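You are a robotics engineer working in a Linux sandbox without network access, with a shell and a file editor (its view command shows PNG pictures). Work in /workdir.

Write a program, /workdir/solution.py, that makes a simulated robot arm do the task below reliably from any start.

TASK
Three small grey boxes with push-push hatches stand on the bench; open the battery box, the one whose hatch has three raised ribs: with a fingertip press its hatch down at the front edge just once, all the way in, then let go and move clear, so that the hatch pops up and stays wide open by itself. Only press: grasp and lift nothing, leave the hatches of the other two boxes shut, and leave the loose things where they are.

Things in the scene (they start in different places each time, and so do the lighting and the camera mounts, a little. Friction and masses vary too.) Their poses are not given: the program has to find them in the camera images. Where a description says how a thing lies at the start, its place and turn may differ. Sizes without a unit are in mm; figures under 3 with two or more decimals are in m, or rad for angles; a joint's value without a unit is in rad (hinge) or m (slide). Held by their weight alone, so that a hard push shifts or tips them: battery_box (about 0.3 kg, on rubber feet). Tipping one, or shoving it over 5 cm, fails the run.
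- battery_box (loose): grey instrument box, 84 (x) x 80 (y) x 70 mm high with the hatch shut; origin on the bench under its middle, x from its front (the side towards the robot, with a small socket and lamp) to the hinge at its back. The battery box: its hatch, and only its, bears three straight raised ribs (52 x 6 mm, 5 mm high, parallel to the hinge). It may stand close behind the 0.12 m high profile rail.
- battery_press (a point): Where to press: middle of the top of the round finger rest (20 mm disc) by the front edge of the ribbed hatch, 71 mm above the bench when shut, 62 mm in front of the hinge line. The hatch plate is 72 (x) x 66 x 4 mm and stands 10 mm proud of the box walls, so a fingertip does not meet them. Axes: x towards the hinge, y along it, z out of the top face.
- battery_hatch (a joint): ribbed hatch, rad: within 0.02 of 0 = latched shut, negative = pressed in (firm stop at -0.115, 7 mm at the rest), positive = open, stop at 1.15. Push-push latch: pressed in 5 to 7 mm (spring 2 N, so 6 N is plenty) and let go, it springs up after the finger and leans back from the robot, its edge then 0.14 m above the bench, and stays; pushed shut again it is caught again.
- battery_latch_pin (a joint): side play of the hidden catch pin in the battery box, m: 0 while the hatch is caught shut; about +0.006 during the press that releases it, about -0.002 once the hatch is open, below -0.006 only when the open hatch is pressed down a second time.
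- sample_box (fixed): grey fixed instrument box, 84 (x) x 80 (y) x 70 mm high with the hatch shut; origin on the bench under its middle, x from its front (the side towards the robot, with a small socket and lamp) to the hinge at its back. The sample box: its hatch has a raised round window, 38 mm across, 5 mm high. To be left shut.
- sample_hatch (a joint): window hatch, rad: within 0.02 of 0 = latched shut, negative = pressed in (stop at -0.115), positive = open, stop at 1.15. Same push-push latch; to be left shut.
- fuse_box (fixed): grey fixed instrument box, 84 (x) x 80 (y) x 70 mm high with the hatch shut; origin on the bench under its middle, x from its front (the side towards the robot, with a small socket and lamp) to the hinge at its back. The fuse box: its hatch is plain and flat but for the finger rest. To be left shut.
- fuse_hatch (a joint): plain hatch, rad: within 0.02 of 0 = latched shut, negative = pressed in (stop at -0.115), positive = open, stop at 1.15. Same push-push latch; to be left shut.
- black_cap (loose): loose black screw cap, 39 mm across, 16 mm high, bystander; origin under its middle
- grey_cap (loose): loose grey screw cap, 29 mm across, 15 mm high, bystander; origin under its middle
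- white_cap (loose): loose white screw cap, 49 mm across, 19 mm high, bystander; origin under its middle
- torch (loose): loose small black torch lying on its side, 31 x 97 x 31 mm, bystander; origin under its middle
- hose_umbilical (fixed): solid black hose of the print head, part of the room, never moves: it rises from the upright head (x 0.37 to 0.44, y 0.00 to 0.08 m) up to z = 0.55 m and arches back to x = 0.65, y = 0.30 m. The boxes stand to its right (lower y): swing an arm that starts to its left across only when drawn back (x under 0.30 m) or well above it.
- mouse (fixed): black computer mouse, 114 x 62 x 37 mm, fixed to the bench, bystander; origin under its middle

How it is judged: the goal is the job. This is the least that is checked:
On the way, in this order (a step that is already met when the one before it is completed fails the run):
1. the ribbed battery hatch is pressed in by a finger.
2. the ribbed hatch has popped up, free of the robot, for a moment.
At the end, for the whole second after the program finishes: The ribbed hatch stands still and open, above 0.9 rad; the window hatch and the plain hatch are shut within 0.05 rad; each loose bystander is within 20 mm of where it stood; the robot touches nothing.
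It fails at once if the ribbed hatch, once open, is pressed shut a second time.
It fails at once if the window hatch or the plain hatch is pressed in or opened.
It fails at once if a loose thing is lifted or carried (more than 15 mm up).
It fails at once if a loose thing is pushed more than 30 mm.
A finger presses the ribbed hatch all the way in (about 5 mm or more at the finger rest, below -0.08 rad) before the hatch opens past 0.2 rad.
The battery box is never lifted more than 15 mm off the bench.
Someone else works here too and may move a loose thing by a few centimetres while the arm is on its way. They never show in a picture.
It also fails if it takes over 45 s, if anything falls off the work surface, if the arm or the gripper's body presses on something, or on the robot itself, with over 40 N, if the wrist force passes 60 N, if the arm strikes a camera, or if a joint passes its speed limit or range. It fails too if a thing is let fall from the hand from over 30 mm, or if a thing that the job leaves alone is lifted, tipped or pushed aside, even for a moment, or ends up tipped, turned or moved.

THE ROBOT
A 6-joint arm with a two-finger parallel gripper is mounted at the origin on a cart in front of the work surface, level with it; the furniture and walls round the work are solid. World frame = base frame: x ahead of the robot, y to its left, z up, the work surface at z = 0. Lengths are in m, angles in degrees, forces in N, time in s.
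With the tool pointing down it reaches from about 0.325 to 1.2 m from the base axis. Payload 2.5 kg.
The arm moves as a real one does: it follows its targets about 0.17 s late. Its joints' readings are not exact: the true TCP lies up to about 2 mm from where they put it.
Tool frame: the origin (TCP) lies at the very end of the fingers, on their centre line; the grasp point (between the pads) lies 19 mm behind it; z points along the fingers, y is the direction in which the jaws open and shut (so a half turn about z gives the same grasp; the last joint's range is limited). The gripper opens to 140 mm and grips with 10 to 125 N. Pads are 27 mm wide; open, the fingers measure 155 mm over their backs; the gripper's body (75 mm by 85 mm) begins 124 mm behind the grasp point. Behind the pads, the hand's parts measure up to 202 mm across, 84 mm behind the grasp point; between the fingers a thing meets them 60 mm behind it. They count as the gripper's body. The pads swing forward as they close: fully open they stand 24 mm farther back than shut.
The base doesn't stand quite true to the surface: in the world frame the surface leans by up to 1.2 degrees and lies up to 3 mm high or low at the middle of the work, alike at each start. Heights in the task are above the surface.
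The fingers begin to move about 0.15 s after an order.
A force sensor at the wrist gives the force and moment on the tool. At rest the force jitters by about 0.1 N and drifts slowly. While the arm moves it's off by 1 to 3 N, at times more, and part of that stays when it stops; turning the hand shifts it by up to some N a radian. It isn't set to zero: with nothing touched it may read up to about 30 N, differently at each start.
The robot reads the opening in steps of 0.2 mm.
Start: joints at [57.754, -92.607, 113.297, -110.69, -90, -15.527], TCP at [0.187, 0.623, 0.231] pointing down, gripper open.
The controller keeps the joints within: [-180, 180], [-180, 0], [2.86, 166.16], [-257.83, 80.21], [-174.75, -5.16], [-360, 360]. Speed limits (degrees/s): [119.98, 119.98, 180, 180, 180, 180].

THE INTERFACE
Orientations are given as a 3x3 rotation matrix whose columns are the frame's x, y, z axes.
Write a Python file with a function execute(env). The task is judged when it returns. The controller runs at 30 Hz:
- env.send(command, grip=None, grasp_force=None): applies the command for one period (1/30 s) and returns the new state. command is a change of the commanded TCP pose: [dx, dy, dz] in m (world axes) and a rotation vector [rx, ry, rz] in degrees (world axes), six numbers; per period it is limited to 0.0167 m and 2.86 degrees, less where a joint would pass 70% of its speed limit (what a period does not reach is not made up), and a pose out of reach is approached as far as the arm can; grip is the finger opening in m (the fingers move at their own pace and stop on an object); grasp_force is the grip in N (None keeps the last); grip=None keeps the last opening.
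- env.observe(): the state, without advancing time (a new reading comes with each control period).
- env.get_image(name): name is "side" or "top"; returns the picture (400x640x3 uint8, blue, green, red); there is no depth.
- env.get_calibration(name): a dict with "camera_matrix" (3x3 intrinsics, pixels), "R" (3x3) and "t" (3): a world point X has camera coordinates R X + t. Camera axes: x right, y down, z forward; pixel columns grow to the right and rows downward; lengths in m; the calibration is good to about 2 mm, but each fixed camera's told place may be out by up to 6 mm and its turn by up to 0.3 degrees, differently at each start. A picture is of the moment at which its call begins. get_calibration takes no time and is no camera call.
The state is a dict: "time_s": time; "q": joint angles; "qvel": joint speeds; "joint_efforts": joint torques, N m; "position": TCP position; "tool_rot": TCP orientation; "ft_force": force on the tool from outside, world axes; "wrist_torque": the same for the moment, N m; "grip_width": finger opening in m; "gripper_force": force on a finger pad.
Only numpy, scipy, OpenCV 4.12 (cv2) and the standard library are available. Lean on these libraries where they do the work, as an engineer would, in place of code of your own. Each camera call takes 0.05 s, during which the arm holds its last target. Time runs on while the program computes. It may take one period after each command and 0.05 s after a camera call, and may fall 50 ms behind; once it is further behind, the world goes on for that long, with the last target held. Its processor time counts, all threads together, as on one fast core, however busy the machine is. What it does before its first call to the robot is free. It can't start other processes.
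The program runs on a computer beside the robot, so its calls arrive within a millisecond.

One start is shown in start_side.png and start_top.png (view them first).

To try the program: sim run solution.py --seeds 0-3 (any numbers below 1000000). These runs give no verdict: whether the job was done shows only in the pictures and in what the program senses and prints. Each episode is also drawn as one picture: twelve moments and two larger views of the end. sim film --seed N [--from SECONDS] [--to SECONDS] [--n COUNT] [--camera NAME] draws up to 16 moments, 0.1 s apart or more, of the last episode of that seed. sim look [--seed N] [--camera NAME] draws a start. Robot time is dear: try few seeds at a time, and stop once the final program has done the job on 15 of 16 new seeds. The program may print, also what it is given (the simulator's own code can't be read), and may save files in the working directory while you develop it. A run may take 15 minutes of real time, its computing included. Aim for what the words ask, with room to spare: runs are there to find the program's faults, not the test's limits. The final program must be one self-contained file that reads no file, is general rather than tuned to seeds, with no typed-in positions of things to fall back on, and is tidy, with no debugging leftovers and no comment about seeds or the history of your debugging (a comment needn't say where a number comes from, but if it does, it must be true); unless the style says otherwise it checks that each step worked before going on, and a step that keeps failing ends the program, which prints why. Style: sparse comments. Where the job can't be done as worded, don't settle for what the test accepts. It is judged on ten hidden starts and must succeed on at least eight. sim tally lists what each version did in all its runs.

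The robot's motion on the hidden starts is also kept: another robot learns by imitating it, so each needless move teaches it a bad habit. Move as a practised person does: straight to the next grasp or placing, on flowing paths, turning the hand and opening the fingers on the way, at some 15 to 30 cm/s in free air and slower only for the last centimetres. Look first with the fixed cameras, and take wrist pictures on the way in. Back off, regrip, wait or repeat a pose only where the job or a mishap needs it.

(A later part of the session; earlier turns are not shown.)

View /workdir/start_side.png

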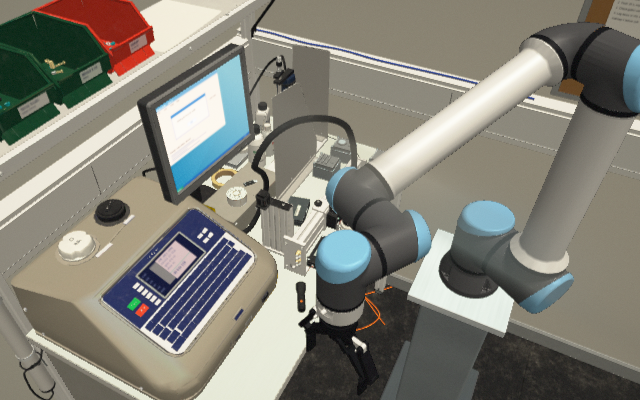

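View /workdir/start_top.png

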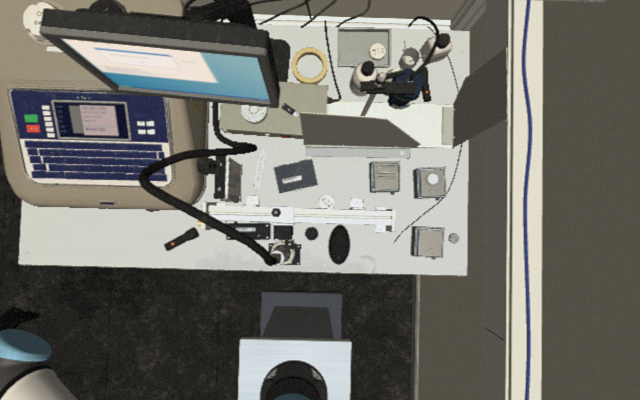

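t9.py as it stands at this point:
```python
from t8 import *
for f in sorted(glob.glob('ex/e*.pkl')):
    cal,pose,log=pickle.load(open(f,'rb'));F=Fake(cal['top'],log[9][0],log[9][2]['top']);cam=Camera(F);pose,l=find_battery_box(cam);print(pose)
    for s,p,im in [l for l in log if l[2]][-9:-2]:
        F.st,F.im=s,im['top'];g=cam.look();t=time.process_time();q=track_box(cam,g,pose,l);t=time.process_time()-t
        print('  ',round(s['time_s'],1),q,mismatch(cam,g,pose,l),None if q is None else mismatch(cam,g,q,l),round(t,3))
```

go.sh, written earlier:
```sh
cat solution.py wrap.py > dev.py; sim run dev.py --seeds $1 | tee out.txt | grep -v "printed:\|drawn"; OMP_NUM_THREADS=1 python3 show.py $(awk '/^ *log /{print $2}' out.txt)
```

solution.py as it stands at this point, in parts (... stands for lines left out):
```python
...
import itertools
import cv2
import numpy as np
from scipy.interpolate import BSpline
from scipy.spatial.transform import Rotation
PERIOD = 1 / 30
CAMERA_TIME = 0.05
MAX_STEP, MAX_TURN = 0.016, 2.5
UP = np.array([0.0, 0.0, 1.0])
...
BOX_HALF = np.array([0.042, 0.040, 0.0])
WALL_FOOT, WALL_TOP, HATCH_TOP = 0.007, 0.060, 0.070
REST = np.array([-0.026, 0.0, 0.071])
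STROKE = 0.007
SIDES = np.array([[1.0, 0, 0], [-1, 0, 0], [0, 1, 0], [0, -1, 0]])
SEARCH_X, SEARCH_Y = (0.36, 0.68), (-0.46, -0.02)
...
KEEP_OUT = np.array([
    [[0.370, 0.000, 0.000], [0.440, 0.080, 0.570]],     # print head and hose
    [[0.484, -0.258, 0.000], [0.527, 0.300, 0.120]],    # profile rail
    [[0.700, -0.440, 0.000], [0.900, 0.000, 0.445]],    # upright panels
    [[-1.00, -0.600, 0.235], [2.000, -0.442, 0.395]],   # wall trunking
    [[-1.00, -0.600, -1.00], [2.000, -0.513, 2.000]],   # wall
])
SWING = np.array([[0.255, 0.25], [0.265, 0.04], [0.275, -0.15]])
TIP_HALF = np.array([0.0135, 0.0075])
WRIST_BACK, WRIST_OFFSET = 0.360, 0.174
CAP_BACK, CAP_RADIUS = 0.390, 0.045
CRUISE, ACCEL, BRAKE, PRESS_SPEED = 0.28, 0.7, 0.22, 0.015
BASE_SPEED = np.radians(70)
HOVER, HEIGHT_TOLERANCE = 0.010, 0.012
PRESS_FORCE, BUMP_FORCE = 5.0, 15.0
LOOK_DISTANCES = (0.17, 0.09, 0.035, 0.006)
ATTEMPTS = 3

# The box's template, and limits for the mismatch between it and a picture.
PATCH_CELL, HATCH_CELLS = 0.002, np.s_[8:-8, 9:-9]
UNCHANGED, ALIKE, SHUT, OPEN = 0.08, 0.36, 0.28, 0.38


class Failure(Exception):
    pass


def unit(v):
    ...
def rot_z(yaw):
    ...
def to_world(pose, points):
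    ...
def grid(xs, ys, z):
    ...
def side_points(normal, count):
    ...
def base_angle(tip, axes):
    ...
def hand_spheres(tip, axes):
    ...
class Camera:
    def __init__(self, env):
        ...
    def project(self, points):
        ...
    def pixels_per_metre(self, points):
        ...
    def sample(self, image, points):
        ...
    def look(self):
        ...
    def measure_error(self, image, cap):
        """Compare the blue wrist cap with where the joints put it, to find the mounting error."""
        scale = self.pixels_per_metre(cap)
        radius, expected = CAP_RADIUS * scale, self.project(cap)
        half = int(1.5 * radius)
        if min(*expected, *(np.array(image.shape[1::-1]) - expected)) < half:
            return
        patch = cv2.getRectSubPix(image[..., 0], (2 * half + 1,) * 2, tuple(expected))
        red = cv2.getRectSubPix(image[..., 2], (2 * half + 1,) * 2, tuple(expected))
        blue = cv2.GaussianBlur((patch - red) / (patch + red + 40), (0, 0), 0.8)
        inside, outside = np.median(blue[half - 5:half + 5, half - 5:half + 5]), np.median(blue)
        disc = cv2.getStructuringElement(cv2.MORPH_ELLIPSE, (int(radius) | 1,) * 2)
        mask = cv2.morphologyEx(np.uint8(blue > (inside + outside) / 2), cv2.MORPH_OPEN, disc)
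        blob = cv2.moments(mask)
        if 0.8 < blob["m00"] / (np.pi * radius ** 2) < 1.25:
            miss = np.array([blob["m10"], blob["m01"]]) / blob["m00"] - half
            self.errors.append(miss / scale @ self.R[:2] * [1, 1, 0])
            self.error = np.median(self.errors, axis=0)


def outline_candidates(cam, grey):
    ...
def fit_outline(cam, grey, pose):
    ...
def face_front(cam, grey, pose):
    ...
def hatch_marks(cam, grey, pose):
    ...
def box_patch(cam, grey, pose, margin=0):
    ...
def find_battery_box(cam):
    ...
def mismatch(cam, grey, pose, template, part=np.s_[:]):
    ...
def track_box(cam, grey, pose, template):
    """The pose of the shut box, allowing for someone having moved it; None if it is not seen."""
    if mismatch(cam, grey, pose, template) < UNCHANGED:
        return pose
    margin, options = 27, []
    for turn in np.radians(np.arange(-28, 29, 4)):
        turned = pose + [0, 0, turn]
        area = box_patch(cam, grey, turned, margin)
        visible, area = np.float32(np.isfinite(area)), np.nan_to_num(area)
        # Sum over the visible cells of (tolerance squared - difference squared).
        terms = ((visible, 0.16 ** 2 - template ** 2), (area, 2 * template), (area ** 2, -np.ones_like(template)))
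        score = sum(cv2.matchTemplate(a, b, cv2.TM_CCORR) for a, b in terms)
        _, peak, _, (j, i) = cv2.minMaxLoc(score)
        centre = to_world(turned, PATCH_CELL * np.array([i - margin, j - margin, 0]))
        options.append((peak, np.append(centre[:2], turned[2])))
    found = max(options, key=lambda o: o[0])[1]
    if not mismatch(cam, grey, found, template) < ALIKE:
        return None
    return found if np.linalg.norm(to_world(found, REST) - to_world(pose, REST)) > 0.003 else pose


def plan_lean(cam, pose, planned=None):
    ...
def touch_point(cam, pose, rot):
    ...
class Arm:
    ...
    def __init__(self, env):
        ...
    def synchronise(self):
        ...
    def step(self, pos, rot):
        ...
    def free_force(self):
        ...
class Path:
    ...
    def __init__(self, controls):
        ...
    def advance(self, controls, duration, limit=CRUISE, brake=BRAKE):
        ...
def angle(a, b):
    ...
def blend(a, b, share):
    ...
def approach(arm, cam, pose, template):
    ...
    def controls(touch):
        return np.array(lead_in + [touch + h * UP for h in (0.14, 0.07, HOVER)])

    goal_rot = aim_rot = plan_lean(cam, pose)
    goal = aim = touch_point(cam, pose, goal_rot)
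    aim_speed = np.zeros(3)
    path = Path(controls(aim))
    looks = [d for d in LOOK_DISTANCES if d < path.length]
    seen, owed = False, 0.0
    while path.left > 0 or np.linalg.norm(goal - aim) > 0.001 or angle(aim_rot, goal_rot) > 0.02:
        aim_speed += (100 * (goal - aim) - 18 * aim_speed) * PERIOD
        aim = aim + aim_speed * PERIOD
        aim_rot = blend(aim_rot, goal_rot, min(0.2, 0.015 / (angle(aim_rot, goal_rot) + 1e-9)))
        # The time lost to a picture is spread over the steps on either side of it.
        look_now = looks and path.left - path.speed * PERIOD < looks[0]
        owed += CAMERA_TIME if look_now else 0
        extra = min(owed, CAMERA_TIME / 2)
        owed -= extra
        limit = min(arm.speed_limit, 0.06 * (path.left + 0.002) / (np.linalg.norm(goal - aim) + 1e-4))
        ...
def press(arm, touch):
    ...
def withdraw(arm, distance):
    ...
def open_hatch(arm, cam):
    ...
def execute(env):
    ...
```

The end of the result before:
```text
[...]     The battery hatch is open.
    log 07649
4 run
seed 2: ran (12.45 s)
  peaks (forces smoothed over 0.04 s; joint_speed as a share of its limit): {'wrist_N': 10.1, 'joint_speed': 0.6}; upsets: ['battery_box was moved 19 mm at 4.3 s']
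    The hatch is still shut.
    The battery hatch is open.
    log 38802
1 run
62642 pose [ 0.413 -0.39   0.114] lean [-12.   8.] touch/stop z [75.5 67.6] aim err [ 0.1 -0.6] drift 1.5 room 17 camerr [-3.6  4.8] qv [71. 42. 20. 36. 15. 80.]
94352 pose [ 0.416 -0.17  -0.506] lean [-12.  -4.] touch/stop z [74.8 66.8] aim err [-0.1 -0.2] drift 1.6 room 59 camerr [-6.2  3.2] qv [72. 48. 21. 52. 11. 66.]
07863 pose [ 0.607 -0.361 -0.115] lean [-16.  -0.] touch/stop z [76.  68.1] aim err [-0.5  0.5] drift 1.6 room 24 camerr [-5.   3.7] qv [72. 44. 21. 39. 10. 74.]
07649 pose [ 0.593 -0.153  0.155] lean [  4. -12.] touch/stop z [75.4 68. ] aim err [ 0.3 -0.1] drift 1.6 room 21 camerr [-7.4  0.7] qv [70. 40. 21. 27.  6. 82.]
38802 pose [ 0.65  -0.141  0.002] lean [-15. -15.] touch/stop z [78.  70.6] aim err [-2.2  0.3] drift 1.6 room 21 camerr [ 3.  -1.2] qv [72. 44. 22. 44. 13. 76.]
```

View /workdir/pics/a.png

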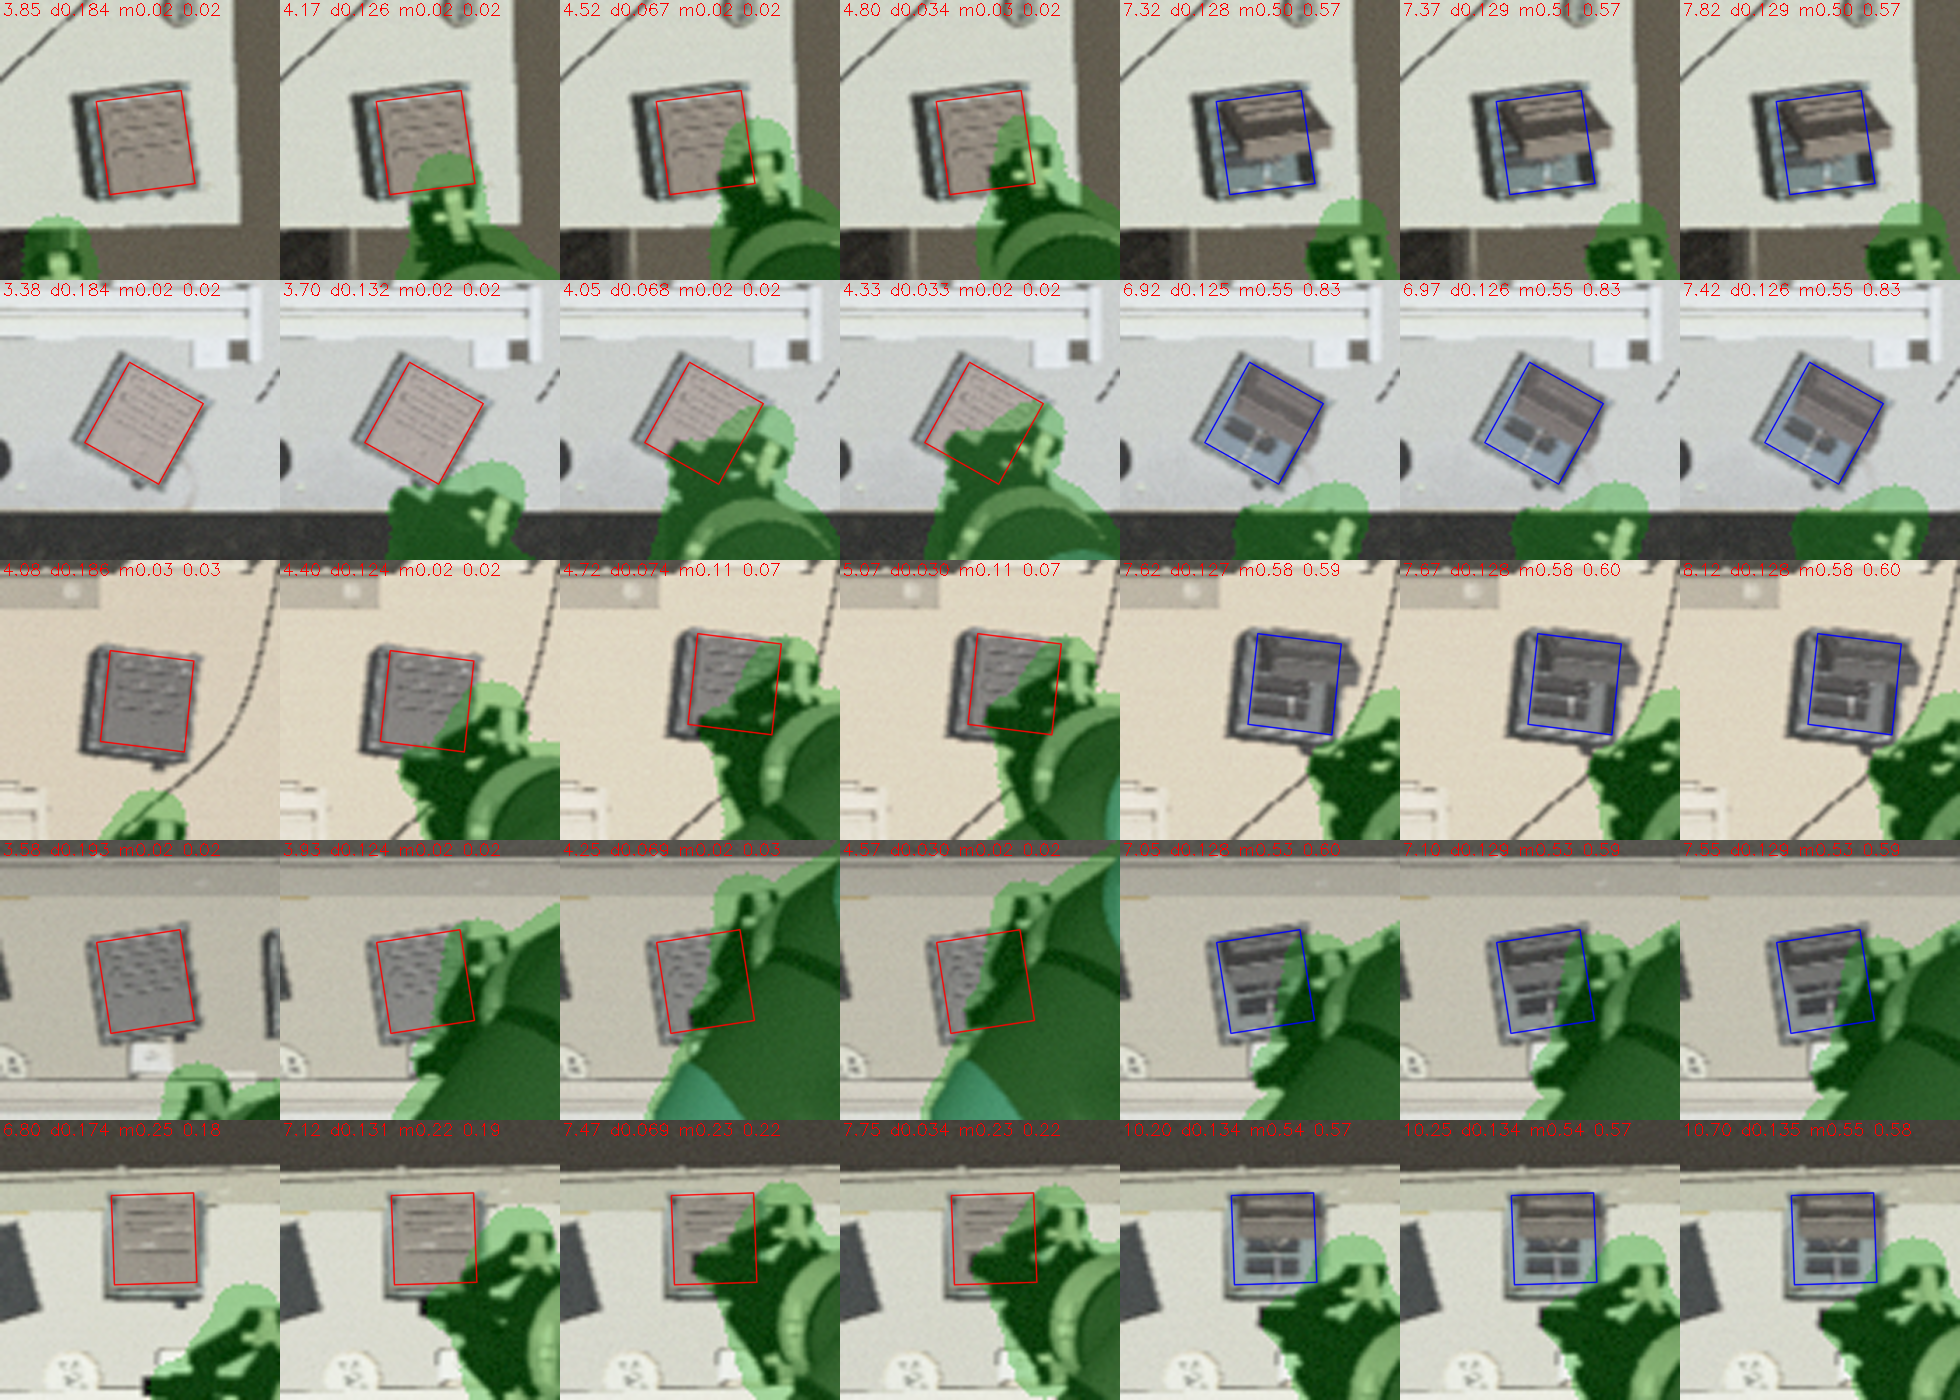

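```bash
cd /workdir; python3 - <<'E'
s=open('solution.py').read()
def rep(a,b):
    global s
    assert s.count(a)==1,a
    s=s.replace(a,b)
rep("0.08, 0.36, 0.28, 0.38","0.08, 0.36, 0.32, 0.40")
rep('''        terms = ((visible, 0.16 ** 2 - template ** 2), (area, 2 * template), (area ** 2, -np.ones_like(template)))
''','''        terms = ((visible, 0.16 ** 2 - template ** 2), (area, 2 * template),
                 (area ** 2, -np.ones_like(template)))
''')
rep('''        patch = cv2.getRectSubPix(image[..., 0], (2 * half + 1,) * 2, tuple(expected))
        red = cv2.getRectSubPix(image[..., 2], (2 * half + 1,) * 2, tuple(expected))
        blue = cv2.GaussianBlur((patch - red) / (patch + red + 40), (0, 0), 0.8)''','''        b, _, r = cv2.split(cv2.getRectSubPix(image, (2 * half + 1,) * 2, tuple(expected)))
        blue = cv2.GaussianBlur((b - r) / (b + r + 40), (0, 0), 0.8)''')
rep("SWING = ","# Control points that keep the hand drawn back while it passes the hose.\nSWING = ")
rep("        limit = min(arm.speed_limit","        # Sinking slows down while the hand catches up with a moved box.\n        limit = min(arm.speed_limit")
open('solution.py','w').write(s)
E
cat solution.py; python3 t9.py | head -4; sim run solution.py --seeds 1000-1007 | tee f1.txt | grep -v "printed:"
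```

```text
"""Open the ribbed push-push hatch with one press of the closed fingertips.

The top camera finds the battery box and keeps watching it during the approach.
The hand leans just enough to leave the box in view and to clear the furniture.
"""
import itertools

import cv2
import numpy as np
from scipy.interpolate import BSpline
from scipy.spatial.transform import Rotation

PERIOD = 1 / 30
CAMERA_TIME = 0.05
MAX_STEP, MAX_TURN = 0.016, 2.5
UP = np.array([0.0, 0.0, 1.0])

# Box frame: origin on the bench, x towards the hinge. A pose is (x, y, yaw).
BOX_HALF = np.array([0.042, 0.040, 0.0])
WALL_FOOT, WALL_TOP, HATCH_TOP = 0.007, 0.060, 0.070
REST = np.array([-0.026, 0.0, 0.071])
STROKE = 0.007
SIDES = np.array([[1.0, 0, 0], [-1, 0, 0], [0, 1, 0], [0, -1, 0]])
SEARCH_X, SEARCH_Y = (0.36, 0.68), (-0.46, -0.02)

# Keep-out zones of the room, as lower and upper corners.
KEEP_OUT = np.array([
    [[0.370, 0.000, 0.000], [0.440, 0.080, 0.570]],     # print head and hose
    [[0.484, -0.258, 0.000], [0.527, 0.300, 0.120]],    # profile rail
    [[0.700, -0.440, 0.000], [0.900, 0.000, 0.445]],    # upright panels
    [[-1.00, -0.600, 0.235], [2.000, -0.442, 0.395]],   # wall trunking
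    [[-1.00, -0.600, -1.00], [2.000, -0.513, 2.000]],   # wall
])
# Control points that keep the hand drawn back while it passes the hose.
SWING = np.array([[0.255, 0.25], [0.265, 0.04], [0.275, -0.15]])

TIP_HALF = np.array([0.0135, 0.0075])
WRIST_BACK, WRIST_OFFSET = 0.360, 0.174
CAP_BACK, CAP_RADIUS = 0.390, 0.045

CRUISE, ACCEL, BRAKE, PRESS_SPEED = 0.28, 0.7, 0.22, 0.015
BASE_SPEED = np.radians(70)
HOVER, HEIGHT_TOLERANCE = 0.010, 0.012
PRESS_FORCE, BUMP_FORCE = 5.0, 15.0
LOOK_DISTANCES = (0.17, 0.09, 0.035, 0.006)
ATTEMPTS = 3

# The box's template, and limits for the mismatch between it and a picture.
PATCH_CELL, HATCH_CELLS = 0.002, np.s_[8:-8, 9:-9]
UNCHANGED, ALIKE, SHUT, OPEN = 0.08, 0.36, 0.32, 0.40


class Failure(Exception):
    pass


def unit(v):
    return v / np.linalg.norm(v, axis=-1, keepdims=True)


def rot_z(yaw):
    c, s = np.cos(yaw), np.sin(yaw)
    return np.array([[c, -s, 0], [s, c, 0], [0, 0, 1]])


def to_world(pose, points):
    return points @ rot_z(pose[2]).T + [pose[0], pose[1], 0]


def grid(xs, ys, z):
    x, y = np.meshgrid(xs, ys, indexing="ij")
    return np.stack([x, y, np.full_like(x, z)], -1)


def side_points(normal, count):
    along = np.array([-normal[1], normal[0], 0])
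    return (normal + np.linspace(-0.85, 0.85, count)[:, None] * along) * BOX_HALF


def base_angle(tip, axes):
    wrist = tip - WRIST_BACK * axes[:, 2]
    return np.arctan2(wrist[1], wrist[0]) - np.arcsin(min(1, WRIST_OFFSET / np.hypot(*wrist[:2])))


def hand_spheres(tip, axes):
    """Centres and radii of spheres that cover the closed hand and the wrist."""
    jaw, back = axes[:, 1], -axes[:, 2]
    wrist = tip + WRIST_BACK * back
    left = rot_z(base_angle(tip, axes))[:, 1]
    inward = unit(np.cross(back, left))
    bend = wrist + 0.12 * inward
    knuckles = [tip + 0.128 * back + s * 0.055 * jaw for s in (1, -1)]
    links = [(tip + 0.014 * back, tip + 0.05 * back, 0.016),
             (tip + 0.165 * back, tip + 0.23 * back, 0.043),
             (tip + 0.25 * back, wrist + 0.02 * back, 0.052),
             (wrist, bend + 0.025 * inward, 0.048),
             (bend, bend - 0.165 * left, 0.052)]
    links += [(tip + h * back, k, 0.02) for k in knuckles for h in (0.06, 0.18)]
    start, end, radius = map(np.array, zip(*links))
    share = np.linspace(0, 1, 6)[:, None, None]
    return (start + share * (end - start)).reshape(-1, 3), np.tile(radius, 6)


class Camera:
    def __init__(self, env):
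        self.env = env
        cal = env.get_calibration("top")
        self.K, self.R, self.t = (np.array(cal[k], float) for k in ("camera_matrix", "R", "t"))
        self.place = -self.R.T @ self.t
        self.error = np.zeros(3)
        self.errors = []

    def project(self, points):
        p = (points @ self.R.T + self.t) @ self.K.T
        return p[..., :2] / p[..., 2:]

    def pixels_per_metre(self, points):
        return self.K[0, 0] / (points @ self.R[2] + self.t[2])

    def sample(self, image, points):
        return cv2.remap(image, self.project(points).astype(np.float32), None, cv2.INTER_LINEAR,
                         borderMode=cv2.BORDER_REPLICATE)

    def look(self):
        """A grey picture in which whatever the hand hides is NaN."""
        state = self.env.observe()
        image = self.env.get_image("top").astype(np.float32)
        tip, axes = np.array(state["position"]), np.array(state["tool_rot"])
        self.measure_error(image, tip - CAP_BACK * axes[:, 2])
        grey = cv2.cvtColor(image, cv2.COLOR_BGR2GRAY)
        centres, radii = hand_spheres(tip + self.error, axes)
        for (u, v), r in zip(self.project(centres), radii * self.pixels_per_metre(centres)):
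            cv2.circle(grey, (round(u), round(v)), round(r + 1), float("nan"), -1)
        return grey

    def measure_error(self, image, cap):
        """Compare the blue wrist cap with where the joints put it, to find the mounting error."""
        scale = self.pixels_per_metre(cap)
        radius, expected = CAP_RADIUS * scale, self.project(cap)
        half = int(1.5 * radius)
        if min(*expected, *(np.array(image.shape[1::-1]) - expected)) < half:
            return
        b, _, r = cv2.split(cv2.getRectSubPix(image, (2 * half + 1,) * 2, tuple(expected)))
        blue = cv2.GaussianBlur((b - r) / (b + r + 40), (0, 0), 0.8)
        inside, outside = np.median(blue[half - 5:half + 5, half - 5:half + 5]), np.median(blue)
        disc = cv2.getStructuringElement(cv2.MORPH_ELLIPSE, (int(radius) | 1,) * 2)
        mask = cv2.morphologyEx(np.uint8(blue > (inside + outside) / 2), cv2.MORPH_OPEN, disc)
        blob = cv2.moments(mask)
        if 0.8 < blob["m00"] / (np.pi * radius ** 2) < 1.25:
            miss = np.array([blob["m10"], blob["m01"]]) / blob["m00"] - half
            self.errors.append(miss / scale @ self.R[:2] * [1, 1, 0])
            self.error = np.median(self.errors, axis=0)


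def outline_candidates(cam, grey):
    """Yield box poses, best first, by how well the outline runs along dark-to-bright edges."""
    cell, pad = 0.003, 20
    xs, ys = (np.arange(lo - pad * cell, hi + pad * cell, cell) for lo, hi in (SEARCH_X, SEARCH_Y))
    yaws = np.radians(np.arange(-48, 49, 6))
    to_camera = (cam.place - grid(xs, ys, 0))[..., :2].astype(np.float32)
    foot, top = (np.stack(np.gradient(np.log(cam.sample(grey, grid(xs, ys, z)))), -1)
                 for z in (WALL_FOOT, WALL_TOP))
    rows, cols = len(xs) - 2 * pad, len(ys) - 2 * pad
    scores = np.zeros((len(yaws), rows, cols), np.float32)
    for (score, yaw), side in itertools.product(zip(scores, yaws), SIDES):
        normal = (rot_z(yaw) @ side)[:2].astype(np.float32)
        slope = np.where(to_camera @ normal > 0, foot @ normal, top @ normal)
        vote = np.clip(slope / 0.08, 0, 1)
        for i, j, _ in np.rint(side_points(side, 10) @ rot_z(yaw).T / cell).astype(int) + pad:
            score += vote[i:i + rows, j:j + cols]
    best = scores.max(0)
    for _ in range(20):
        i, j = np.unravel_index(best.argmax(), best.shape)
        yield np.array([xs[i + pad], ys[j + pad], yaws[scores[:, i, j].argmax()]])
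        cv2.circle(best, (int(j), int(i)), 8, 0, -1)


def fit_outline(cam, grey, pose):
    """Refine a pose on the box's outline; None if too little of the outline is there."""
    for reach in (0.007, 0.005, 0.005):
        offsets = np.arange(-reach, reach + 1e-6, 0.0005)
        rows, gaps = [], []
        for side in SIDES:
            normal = rot_z(pose[2]) @ side
            faces_camera = (cam.place - to_world(pose, side * BOX_HALF)) @ normal > 0
            points = side_points(side, 24) + UP * (WALL_FOOT if faces_camera else WALL_TOP)
            profiles = cam.sample(grey, to_world(pose, points[:, None] + offsets[:, None] * side))
            for p, profile in zip(points.reshape(6, 4, 3).mean(1), profiles.reshape(6, 4, -1).mean(1)):
                rise = (profile[4:] - profile[:-4]) / profile.max()
                at_socket = side[0] < 0 and -0.03 < p[1] < -0.005
                if rise.max() > 0.04 and not at_socket:
                    peak = np.maximum(rise - 0.7 * rise.max(), 0)
                    gaps.append(peak @ offsets[2:-2] / peak.sum())
                    rows.append([*normal[:2], p[0] * side[1] - p[1] * side[0]])
        if len(gaps) < 14:
            return None
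        rows, gaps, weight = np.array(rows), np.array(gaps), np.ones(len(gaps))
        for _ in range(4):
            change = np.linalg.lstsq(rows * weight[:, None], gaps * weight, rcond=None)[0]
            miss = np.abs(gaps - rows @ change)
            weight = 1 / np.hypot(1, miss / 0.001)
        pose = pose + change
    return pose if np.sum(miss < 0.003) >= 15 else None


def face_front(cam, grey, pose):
    """Settle the quarter turn of a box that stands askew: its hatch is smooth at the front."""
    strip = grid(np.arange(-0.030, -0.016, 0.001), np.arange(-0.025, 0.0251, 0.001), HATCH_TOP)
    turns = [pose + [0, 0, t] for t in np.radians([0, 90, -90]) if abs(pose[2] + t) < np.radians(55)]
    return min(turns or [pose], key=lambda p: cam.sample(grey, to_world(p, strip)).std())


def hatch_marks(cam, grey, pose):
    """Brightness of the hatch, and the contrast of a window and of fine relief on it."""
    points = grid(np.arange(-0.013, 0.029, 0.001), np.arange(-0.022, 0.0221, 0.001), HATCH_TOP + 0.003)
    patch = cam.sample(grey, to_world(pose, points))
    r = np.hypot(points[..., 0] - 0.009, points[..., 1])
    window = np.median(patch[r < 0.011]) / (np.median(patch[r > 0.020]) + 1) - 1
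    return np.median(patch), window, np.std(patch - cv2.GaussianBlur(patch, (0, 0), 4))


def box_patch(cam, grey, pose, margin=0):
    """Log brightness of the box's top and a border round it, in the box's own frame."""
    span = PATCH_CELL * np.arange(-23 - margin, 24 + margin)
    patch = cam.sample(grey, to_world(pose, grid(span, span, HATCH_TOP)))
    return np.log(cv2.GaussianBlur(patch + 5, (3, 3), 1) / 128)


def find_battery_box(cam):
    """The pose of the box with the ribbed hatch, and a template of its look."""
    for _ in range(ATTEMPTS):
        grey = cam.look()
        bench = np.nanmedian(cam.sample(grey, grid(np.linspace(*SEARCH_X), np.linspace(*SEARCH_Y), 0)))
        # Flattening the darker greys leaves only the edges against the bright bench.
        silhouettes = np.fmax(grey, 0.62 * bench)
        boxes = []
        for guess in outline_candidates(cam, silhouettes):
            pose = fit_outline(cam, silhouettes, guess)
            if pose is None or any(np.hypot(*(pose - b[2])[:2]) < 0.07 for b in boxes):
                continue
            pose = face_front(cam, grey, pose)
            level, window, relief = hatch_marks(cam, grey, pose)
            if level > 0.42 * bench:
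                boxes.append((window, relief, pose))
            if len(boxes) == 3:
                windowless = sorted(boxes, key=lambda b: b[0])[:2]
                plain, ribbed = sorted(windowless, key=lambda b: b[1])
                if ribbed[1] > 1.5 * plain[1]:
                    return ribbed[2], box_patch(cam, grey, ribbed[2])
                break
    raise Failure("the ribbed hatch cannot be told apart in the top picture")


def mismatch(cam, grey, pose, template, part=np.s_[:]):
    """How unlike the shut box the picture is at this pose, from 0 to 1; NaN if it is hidden."""
    difference = (box_patch(cam, grey, pose) - template)[part]
    visible = difference[np.isfinite(difference)]
    if visible.size < 0.2 * difference.size:
        return np.nan
    exposure = np.clip(np.median(visible), -0.06, 0.06)
    return np.minimum(abs(visible - exposure) / 0.25, 1).mean()


def track_box(cam, grey, pose, template):
    """The pose of the shut box, allowing for someone having moved it; None if it is not seen."""
    if mismatch(cam, grey, pose, template) < UNCHANGED:
        return pose
    margin, options = 27, []
    for turn in np.radians(np.arange(-28, 29, 4)):
        turned = pose + [0, 0, turn]
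        area = box_patch(cam, grey, turned, margin)
        visible, area = np.float32(np.isfinite(area)), np.nan_to_num(area)
        # Sum over the visible cells of (tolerance squared - difference squared).
        terms = ((visible, 0.16 ** 2 - template ** 2), (area, 2 * template),
                 (area ** 2, -np.ones_like(template)))
        score = sum(cv2.matchTemplate(a, b, cv2.TM_CCORR) for a, b in terms)
        _, peak, _, (j, i) = cv2.minMaxLoc(score)
        centre = to_world(turned, PATCH_CELL * np.array([i - margin, j - margin, 0]))
        options.append((peak, np.append(centre[:2], turned[2])))
    found = max(options, key=lambda o: o[0])[1]
    if not mismatch(cam, grey, found, template) < ALIKE:
        return None
    return found if np.linalg.norm(to_world(found, REST) - to_world(pose, REST)) > 0.003 else pose


def plan_lean(cam, pose, planned=None):
    """The hand's orientation that best combines room, a view of the hatch and an upright finger.

    An orientation that was planned before is kept as far as possible.
    """
    rest = to_world(pose, REST) - cam.error
    span = np.linspace(-0.03, 0.03, 8)
    hatch = to_world(pose, grid(span, span, HATCH_TOP)).reshape(-1, 1, 3) - cam.error
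    sight = unit(cam.place - rest)
    options = []
    for lean in itertools.product(np.arange(-16, 5, 4), np.arange(-20, 17, 4)):
        z = -unit(np.append(np.tan(np.radians(lean)), 1))
        x = unit(np.cross(rot_z(pose[2])[:, 0], z))
        axes = np.column_stack([x, np.cross(z, x), z])
        centres, radii = hand_spheres(rest - STROKE * UP, axes)
        gap = np.maximum(KEEP_OUT[:, :1] - centres, centres - KEEP_OUT[:, 1:]).clip(0)
        room = (np.linalg.norm(gap, axis=-1) - radii).min()
        apart = centres + 0.04 * UP - hatch
        view = ((apart ** 2).sum(-1) - (apart @ sight) ** 2 > (radii + 0.005) ** 2).all(1).mean()
        merit = 50 * min(room, 0.02) + min(view, 0.6) - 0.007 * np.hypot(lean[0] + 5, lean[1])
        if planned is not None:
            merit -= 1.2 * np.linalg.norm(z - planned.as_matrix()[:, 2])
        options.append((merit, room, axes))
    _, room, axes = max(options, key=lambda o: o[0])
    if room < 0:
        raise Failure("there is no room for the hand over the finger rest")
    return Rotation.from_matrix(axes)


def touch_point(cam, pose, rot):
    """The TCP position that brings the lower part of the leaning fingertip onto the rest."""
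    edges = rot.as_matrix()[:, :2] * TIP_HALF
    low_side = edges @ np.clip(-edges[2] / 0.004, -0.5, 0.5)
    return to_world(pose, REST) - cam.error - low_side


class Arm:
    """Keeps the commanded pose, so that moves can be given as absolute targets."""

    def __init__(self, env):
        self.env = env
        self.state = env.observe()
        self.forces = [np.array(self.state["ft_force"])]
        self.speed_limit = CRUISE
        self.synchronise()

    def synchronise(self):
        self.pos = np.array(self.state["position"], float)
        self.rot = Rotation.from_matrix(self.state["tool_rot"])

    def step(self, pos, rot):
        move, turn = pos - self.pos, (rot * self.rot.inv()).as_rotvec(degrees=True)
        share = 1 / max(1, np.linalg.norm(move) / MAX_STEP, np.linalg.norm(turn) / MAX_TURN)
        swing = abs(base_angle(pos, rot.as_matrix()) - base_angle(self.pos, self.rot.as_matrix()))
        self.speed_limit = np.clip(BASE_SPEED * np.linalg.norm(move) / (swing + 1e-9), 0.1, CRUISE)
        self.state = self.env.send(np.r_[move, turn] * share, grip=0.0, grasp_force=40)
        self.pos = self.pos + share * move
        self.rot = Rotation.from_rotvec(share * turn, degrees=True) * self.rot
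        self.forces.append(np.array(self.state["ft_force"]))

    def free_force(self):
        return np.median(self.forces[-9:], axis=0)


class Path:
    """A smooth curve that is walked by its length; its control points may still shift."""

    def __init__(self, controls):
        self.knots = np.r_[[0] * 3, np.linspace(0, 1, len(controls) - 2), [1] * 3]
        self.u = np.linspace(0, 1, 300)
        points = BSpline(self.knots, controls, 3)(self.u)
        self.lengths = np.r_[0, np.cumsum(np.linalg.norm(np.diff(points, axis=0), axis=1))]
        self.length = self.left = self.lengths[-1]
        self.speed = 0.0

    def advance(self, controls, duration, limit=CRUISE, brake=BRAKE):
        braking = np.sqrt(PRESS_SPEED ** 2 + 2 * brake * self.left)
        self.speed = min(self.speed + ACCEL * duration, limit, braking)
        self.left = max(self.left - self.speed * duration, 0)
        return BSpline(self.knots, controls, 3)(np.interp(self.length - self.left, self.lengths, self.u))


def angle(a, b):
    return (b * a.inv()).magnitude()


def blend(a, b, share):
    return Rotation.from_rotvec(share * (b * a.inv()).as_rotvec()) * a


def approach(arm, cam, pose, template):
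    """Swing round the hose and sink to just above the rest, following the box if it is moved.

    Returns the pose of the box, and whether the fingertip has arrived over it.
    """
    start, start_rot = arm.pos, arm.rot
    lead_in = [start] + [np.append(p, start[2]) for p in SWING if start[1] > max(p[1], 0)]

    def controls(touch):
        return np.array(lead_in + [touch + h * UP for h in (0.14, 0.07, HOVER)])

    goal_rot = aim_rot = plan_lean(cam, pose)
    goal = aim = touch_point(cam, pose, goal_rot)
    aim_speed = np.zeros(3)
    path = Path(controls(aim))
    looks = [d for d in LOOK_DISTANCES if d < path.length]
    seen, owed = False, 0.0
    while path.left > 0 or np.linalg.norm(goal - aim) > 0.001 or angle(aim_rot, goal_rot) > 0.02:
        aim_speed += (100 * (goal - aim) - 18 * aim_speed) * PERIOD
        aim = aim + aim_speed * PERIOD
        aim_rot = blend(aim_rot, goal_rot, min(0.2, 0.015 / (angle(aim_rot, goal_rot) + 1e-9)))
        # The time lost to a picture is spread over the steps on either side of it.
        look_now = looks and path.left - path.speed * PERIOD < looks[0]
        owed += CAMERA_TIME if look_now else 0
        extra = min(owed, CAMERA_TIME / 2)
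        owed -= extra
        # Sinking slows down while the hand catches up with a moved box.
        limit = min(arm.speed_limit, 0.06 * (path.left + 0.002) / (np.linalg.norm(goal - aim) + 1e-4))
        pos = path.advance(controls(aim), PERIOD + extra, limit)
        turned = min(1, (path.length - path.left) / (0.8 * path.length))
        arm.step(pos, blend(start_rot, aim_rot, turned ** 2 * (3 - 2 * turned)))
        if np.linalg.norm(arm.forces[-1] - arm.free_force()) > BUMP_FORCE:
            return pose, False
        if look_now:
            looks.pop(0)
            found = track_box(cam, cam.look(), pose, template)
            seen = found is not None
            if seen and found is not pose:
                pose, goal_rot = found, plan_lean(cam, found, goal_rot)
            goal = touch_point(cam, pose, goal_rot)
    return pose, seen and np.linalg.norm((arm.state["position"] - goal)[:2]) < 0.008


def press(arm, touch):
    """Sink until the hatch meets its firm stop; True if it was felt at a plausible height."""
    free = arm.free_force()
    stop_height = touch[2] - STROKE
    while arm.pos[2] > stop_height - HEIGHT_TOLERANCE - 0.003:
        arm.step(arm.pos - PRESS_SPEED * PERIOD * UP, arm.rot)
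        if np.linalg.norm(arm.forces[-1] - free) > PRESS_FORCE:
            return abs(arm.state["position"][2] - stop_height) < HEIGHT_TOLERANCE
    return False


def withdraw(arm, distance):
    """Let go upwards and draw back, out of the swing of the hatch and the camera's view of it."""
    here = np.append(arm.pos[:2], arm.state["position"][2])
    controls = here + [[0, 0, 0], [0, 0, 0.05], [0, 0, 0.11], [-distance, 0, 0.125]]
    path = Path(controls)
    while path.left > 0:
        arm.step(path.advance(controls, PERIOD, 0.2, ACCEL), arm.rot)
    for _ in range(6):
        arm.step(arm.pos, arm.rot)


def open_hatch(arm, cam):
    pose, template = find_battery_box(cam)
    for _ in range(ATTEMPTS):
        pose, arrived = approach(arm, cam, pose, template)
        pressed = arrived and press(arm, touch_point(cam, pose, arm.rot))
        withdraw(arm, 0.05 if pressed else 0.11)
        grey = cam.look()
        if not pressed:
            pose = track_box(cam, grey, pose, template)
            if pose is None:
                raise Failure("the battery box is no longer to be seen")
        change = mismatch(cam, grey, pose, template, HATCH_CELLS)
        if arrived and change > OPEN:
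            return
        if not change < SHUT:
            raise Failure("the hatch cannot be made out, so another press would be unsafe")
        print("The hatch is still shut.")
        arm.synchronise()
    raise Failure(f"the hatch stayed shut after {ATTEMPTS} attempts")


def execute(env):
    cv2.setNumThreads(1)
    try:
        open_hatch(Arm(env), Camera(env))
        print("The battery hatch is open.")
    except Failure as reason:
        print(f"Stopped: {reason}.")
[ 0.429 -0.135  0.269]
   5.3 [ 0.429 -0.135  0.269] 0.020738015 0.020738015 0.001
   5.7 [ 0.429 -0.135  0.269] 0.019792588 0.019792588 0.0
   6.2 [ 0.429 -0.135  0.269] 0.020514302 0.020514302 0.0
seed 1000: ran (8.97 s)
  peaks (forces smoothed over 0.04 s; joint_speed as a share of its limit): {'wrist_N': 10.75, 'joint_speed': 0.6}; upsets: ['battery_box was moved 30 mm at 4.0 s']
    The battery hatch is open.
seed 1001: ran (8.37 s)
  peaks (forces smoothed over 0.04 s; joint_speed as a share of its limit): {'wrist_N': 8.5, 'joint_speed': 0.6}; upsets: ['battery_box was moved 31 mm at 3.8 s']
    The battery hatch is open.
seed 1002: ran (8.53 s)
  peaks (forces smoothed over 0.04 s; joint_speed as a share of its limit): {'wrist_N': 9.48, 'joint_speed': 0.59}
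    The battery hatch is open.
seed 1003: ran (8.43 s)
  peaks (forces smoothed over 0.04 s; joint_speed as a share of its limit): {'wrist_N': 9.26, 'joint_speed': 0.59}; upsets: ['battery_box was moved 34 mm at 3.6 s']
    The battery hatch is open.
seed 1004: ran (5.35 s)
  peaks (forces smoothed over 0.04 s; joint_speed as a share of its limit): {'wrist_N': 2.17, 'joint_speed': 0.59}; upsets: ['battery_box was moved 32 mm at 3.8 s']
    Stopped: there is no room for the hand over the finger rest.
seed 1005: ran (8.6 s)
  peaks (forces smoothed over 0.04 s; joint_speed as a share of its limit): {'wrist_N': 8.17, 'joint_speed': 0.59}
    The battery hatch is open.
seed 1006: ran (8.7 s)
  peaks (forces smoothed over 0.04 s; joint_speed as a share of its limit): {'wrist_N': 9.04, 'joint_speed': 0.6}; upsets: ['battery_box was moved 27 mm at 4.1 s']
    The battery hatch is open.
seed 1007: ran (8.23 s)
  peaks (forces smoothed over 0.04 s; joint_speed as a share of its limit): {'wrist_N': 8.5, 'joint_speed': 0.6}; upsets: ['battery_box was moved 19 mm at 3.2 s']
    The battery hatch is open.
seed 1000 drawn, picture: /workdir/pics/film_42_1000.png
seed 1001 drawn, picture: /workdir/pics/film_42_1001.png
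seed 1002 drawn, picture: /workdir/pics/film_42_1002.png
seed 1003 drawn, picture: /workdir/pics/film_42_1003.png
seed 1004 drawn, picture: /workdir/pics/film_42_1004.png
seed 1005 drawn, picture: /workdir/pics/film_42_1005.png
seed 1006 drawn, picture: /workdir/pics/film_42_1006.png
seed 1007 drawn, picture: /workdir/pics/film_42_1007.png
8 run
```

View /workdir/pics/film_42_1004.png

```bash
cd /workdir; cp wrap0.py wrap.py; bash go.sh 1004
```

View /workdir/pics/a.png

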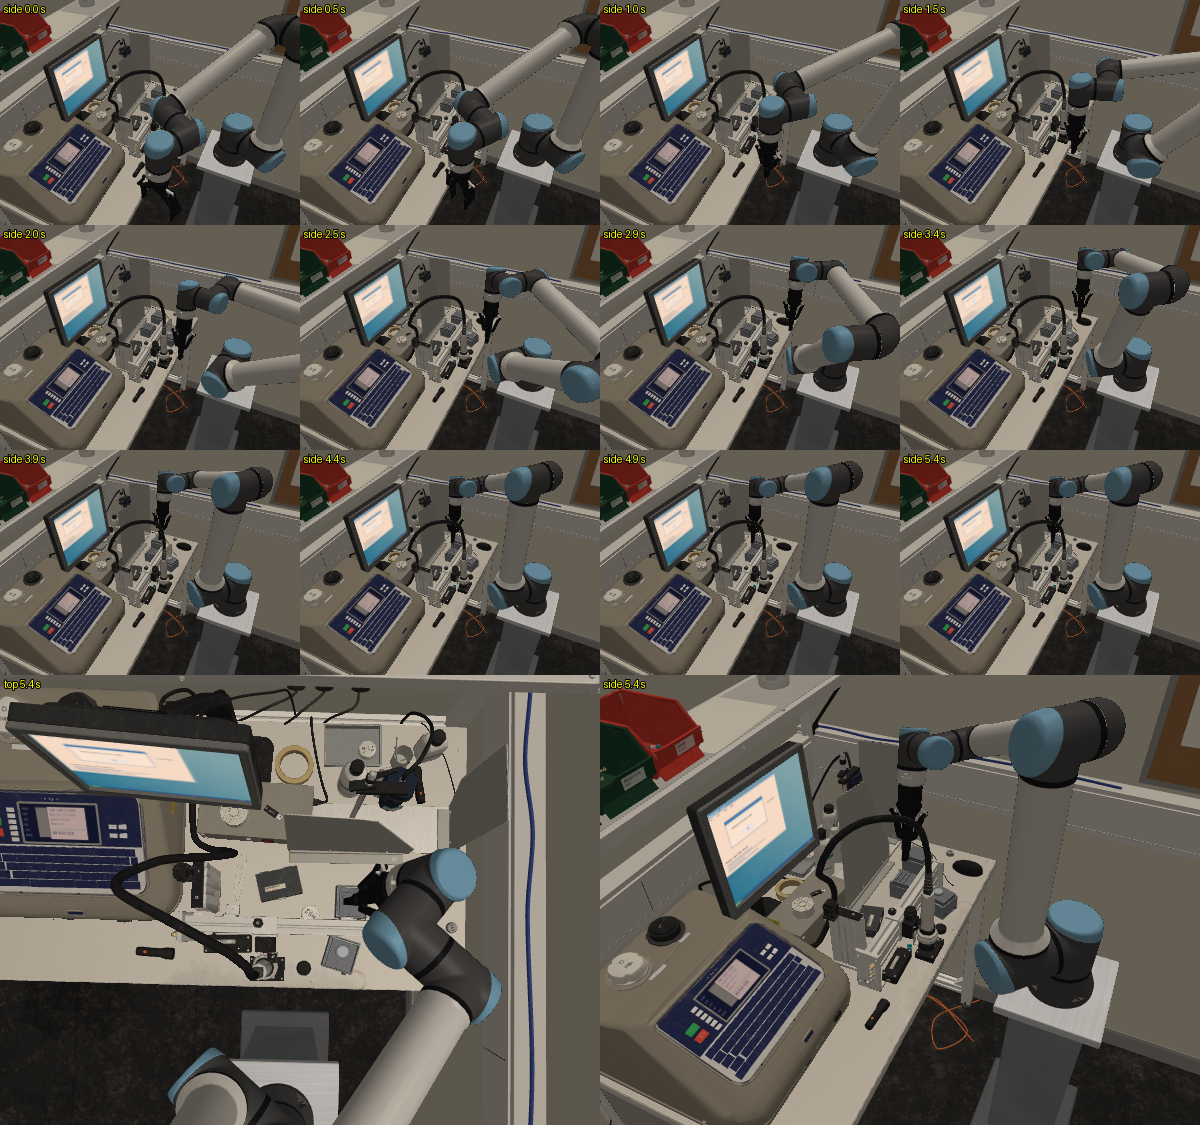

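```text
seed 1004: ran (5.35 s)
  peaks (forces smoothed over 0.04 s; joint_speed as a share of its limit): {'wrist_N': 2.17, 'joint_speed': 0.59}; upsets: ['battery_box was moved 32 mm at 3.8 s']
    Stopped: there is no room for the hand over the finger rest.
    log 23629
1 run
23629 pose [ 0.572 -0.183 -0.01 ] lean [  4. -20.] touch/stop z [192.2 192.2] aim err [-10.3   5.5] drift 41.5 room 23 camerr [-1.1 -9.3] qv [71. 40. 22. 32. 10. 78.]
```

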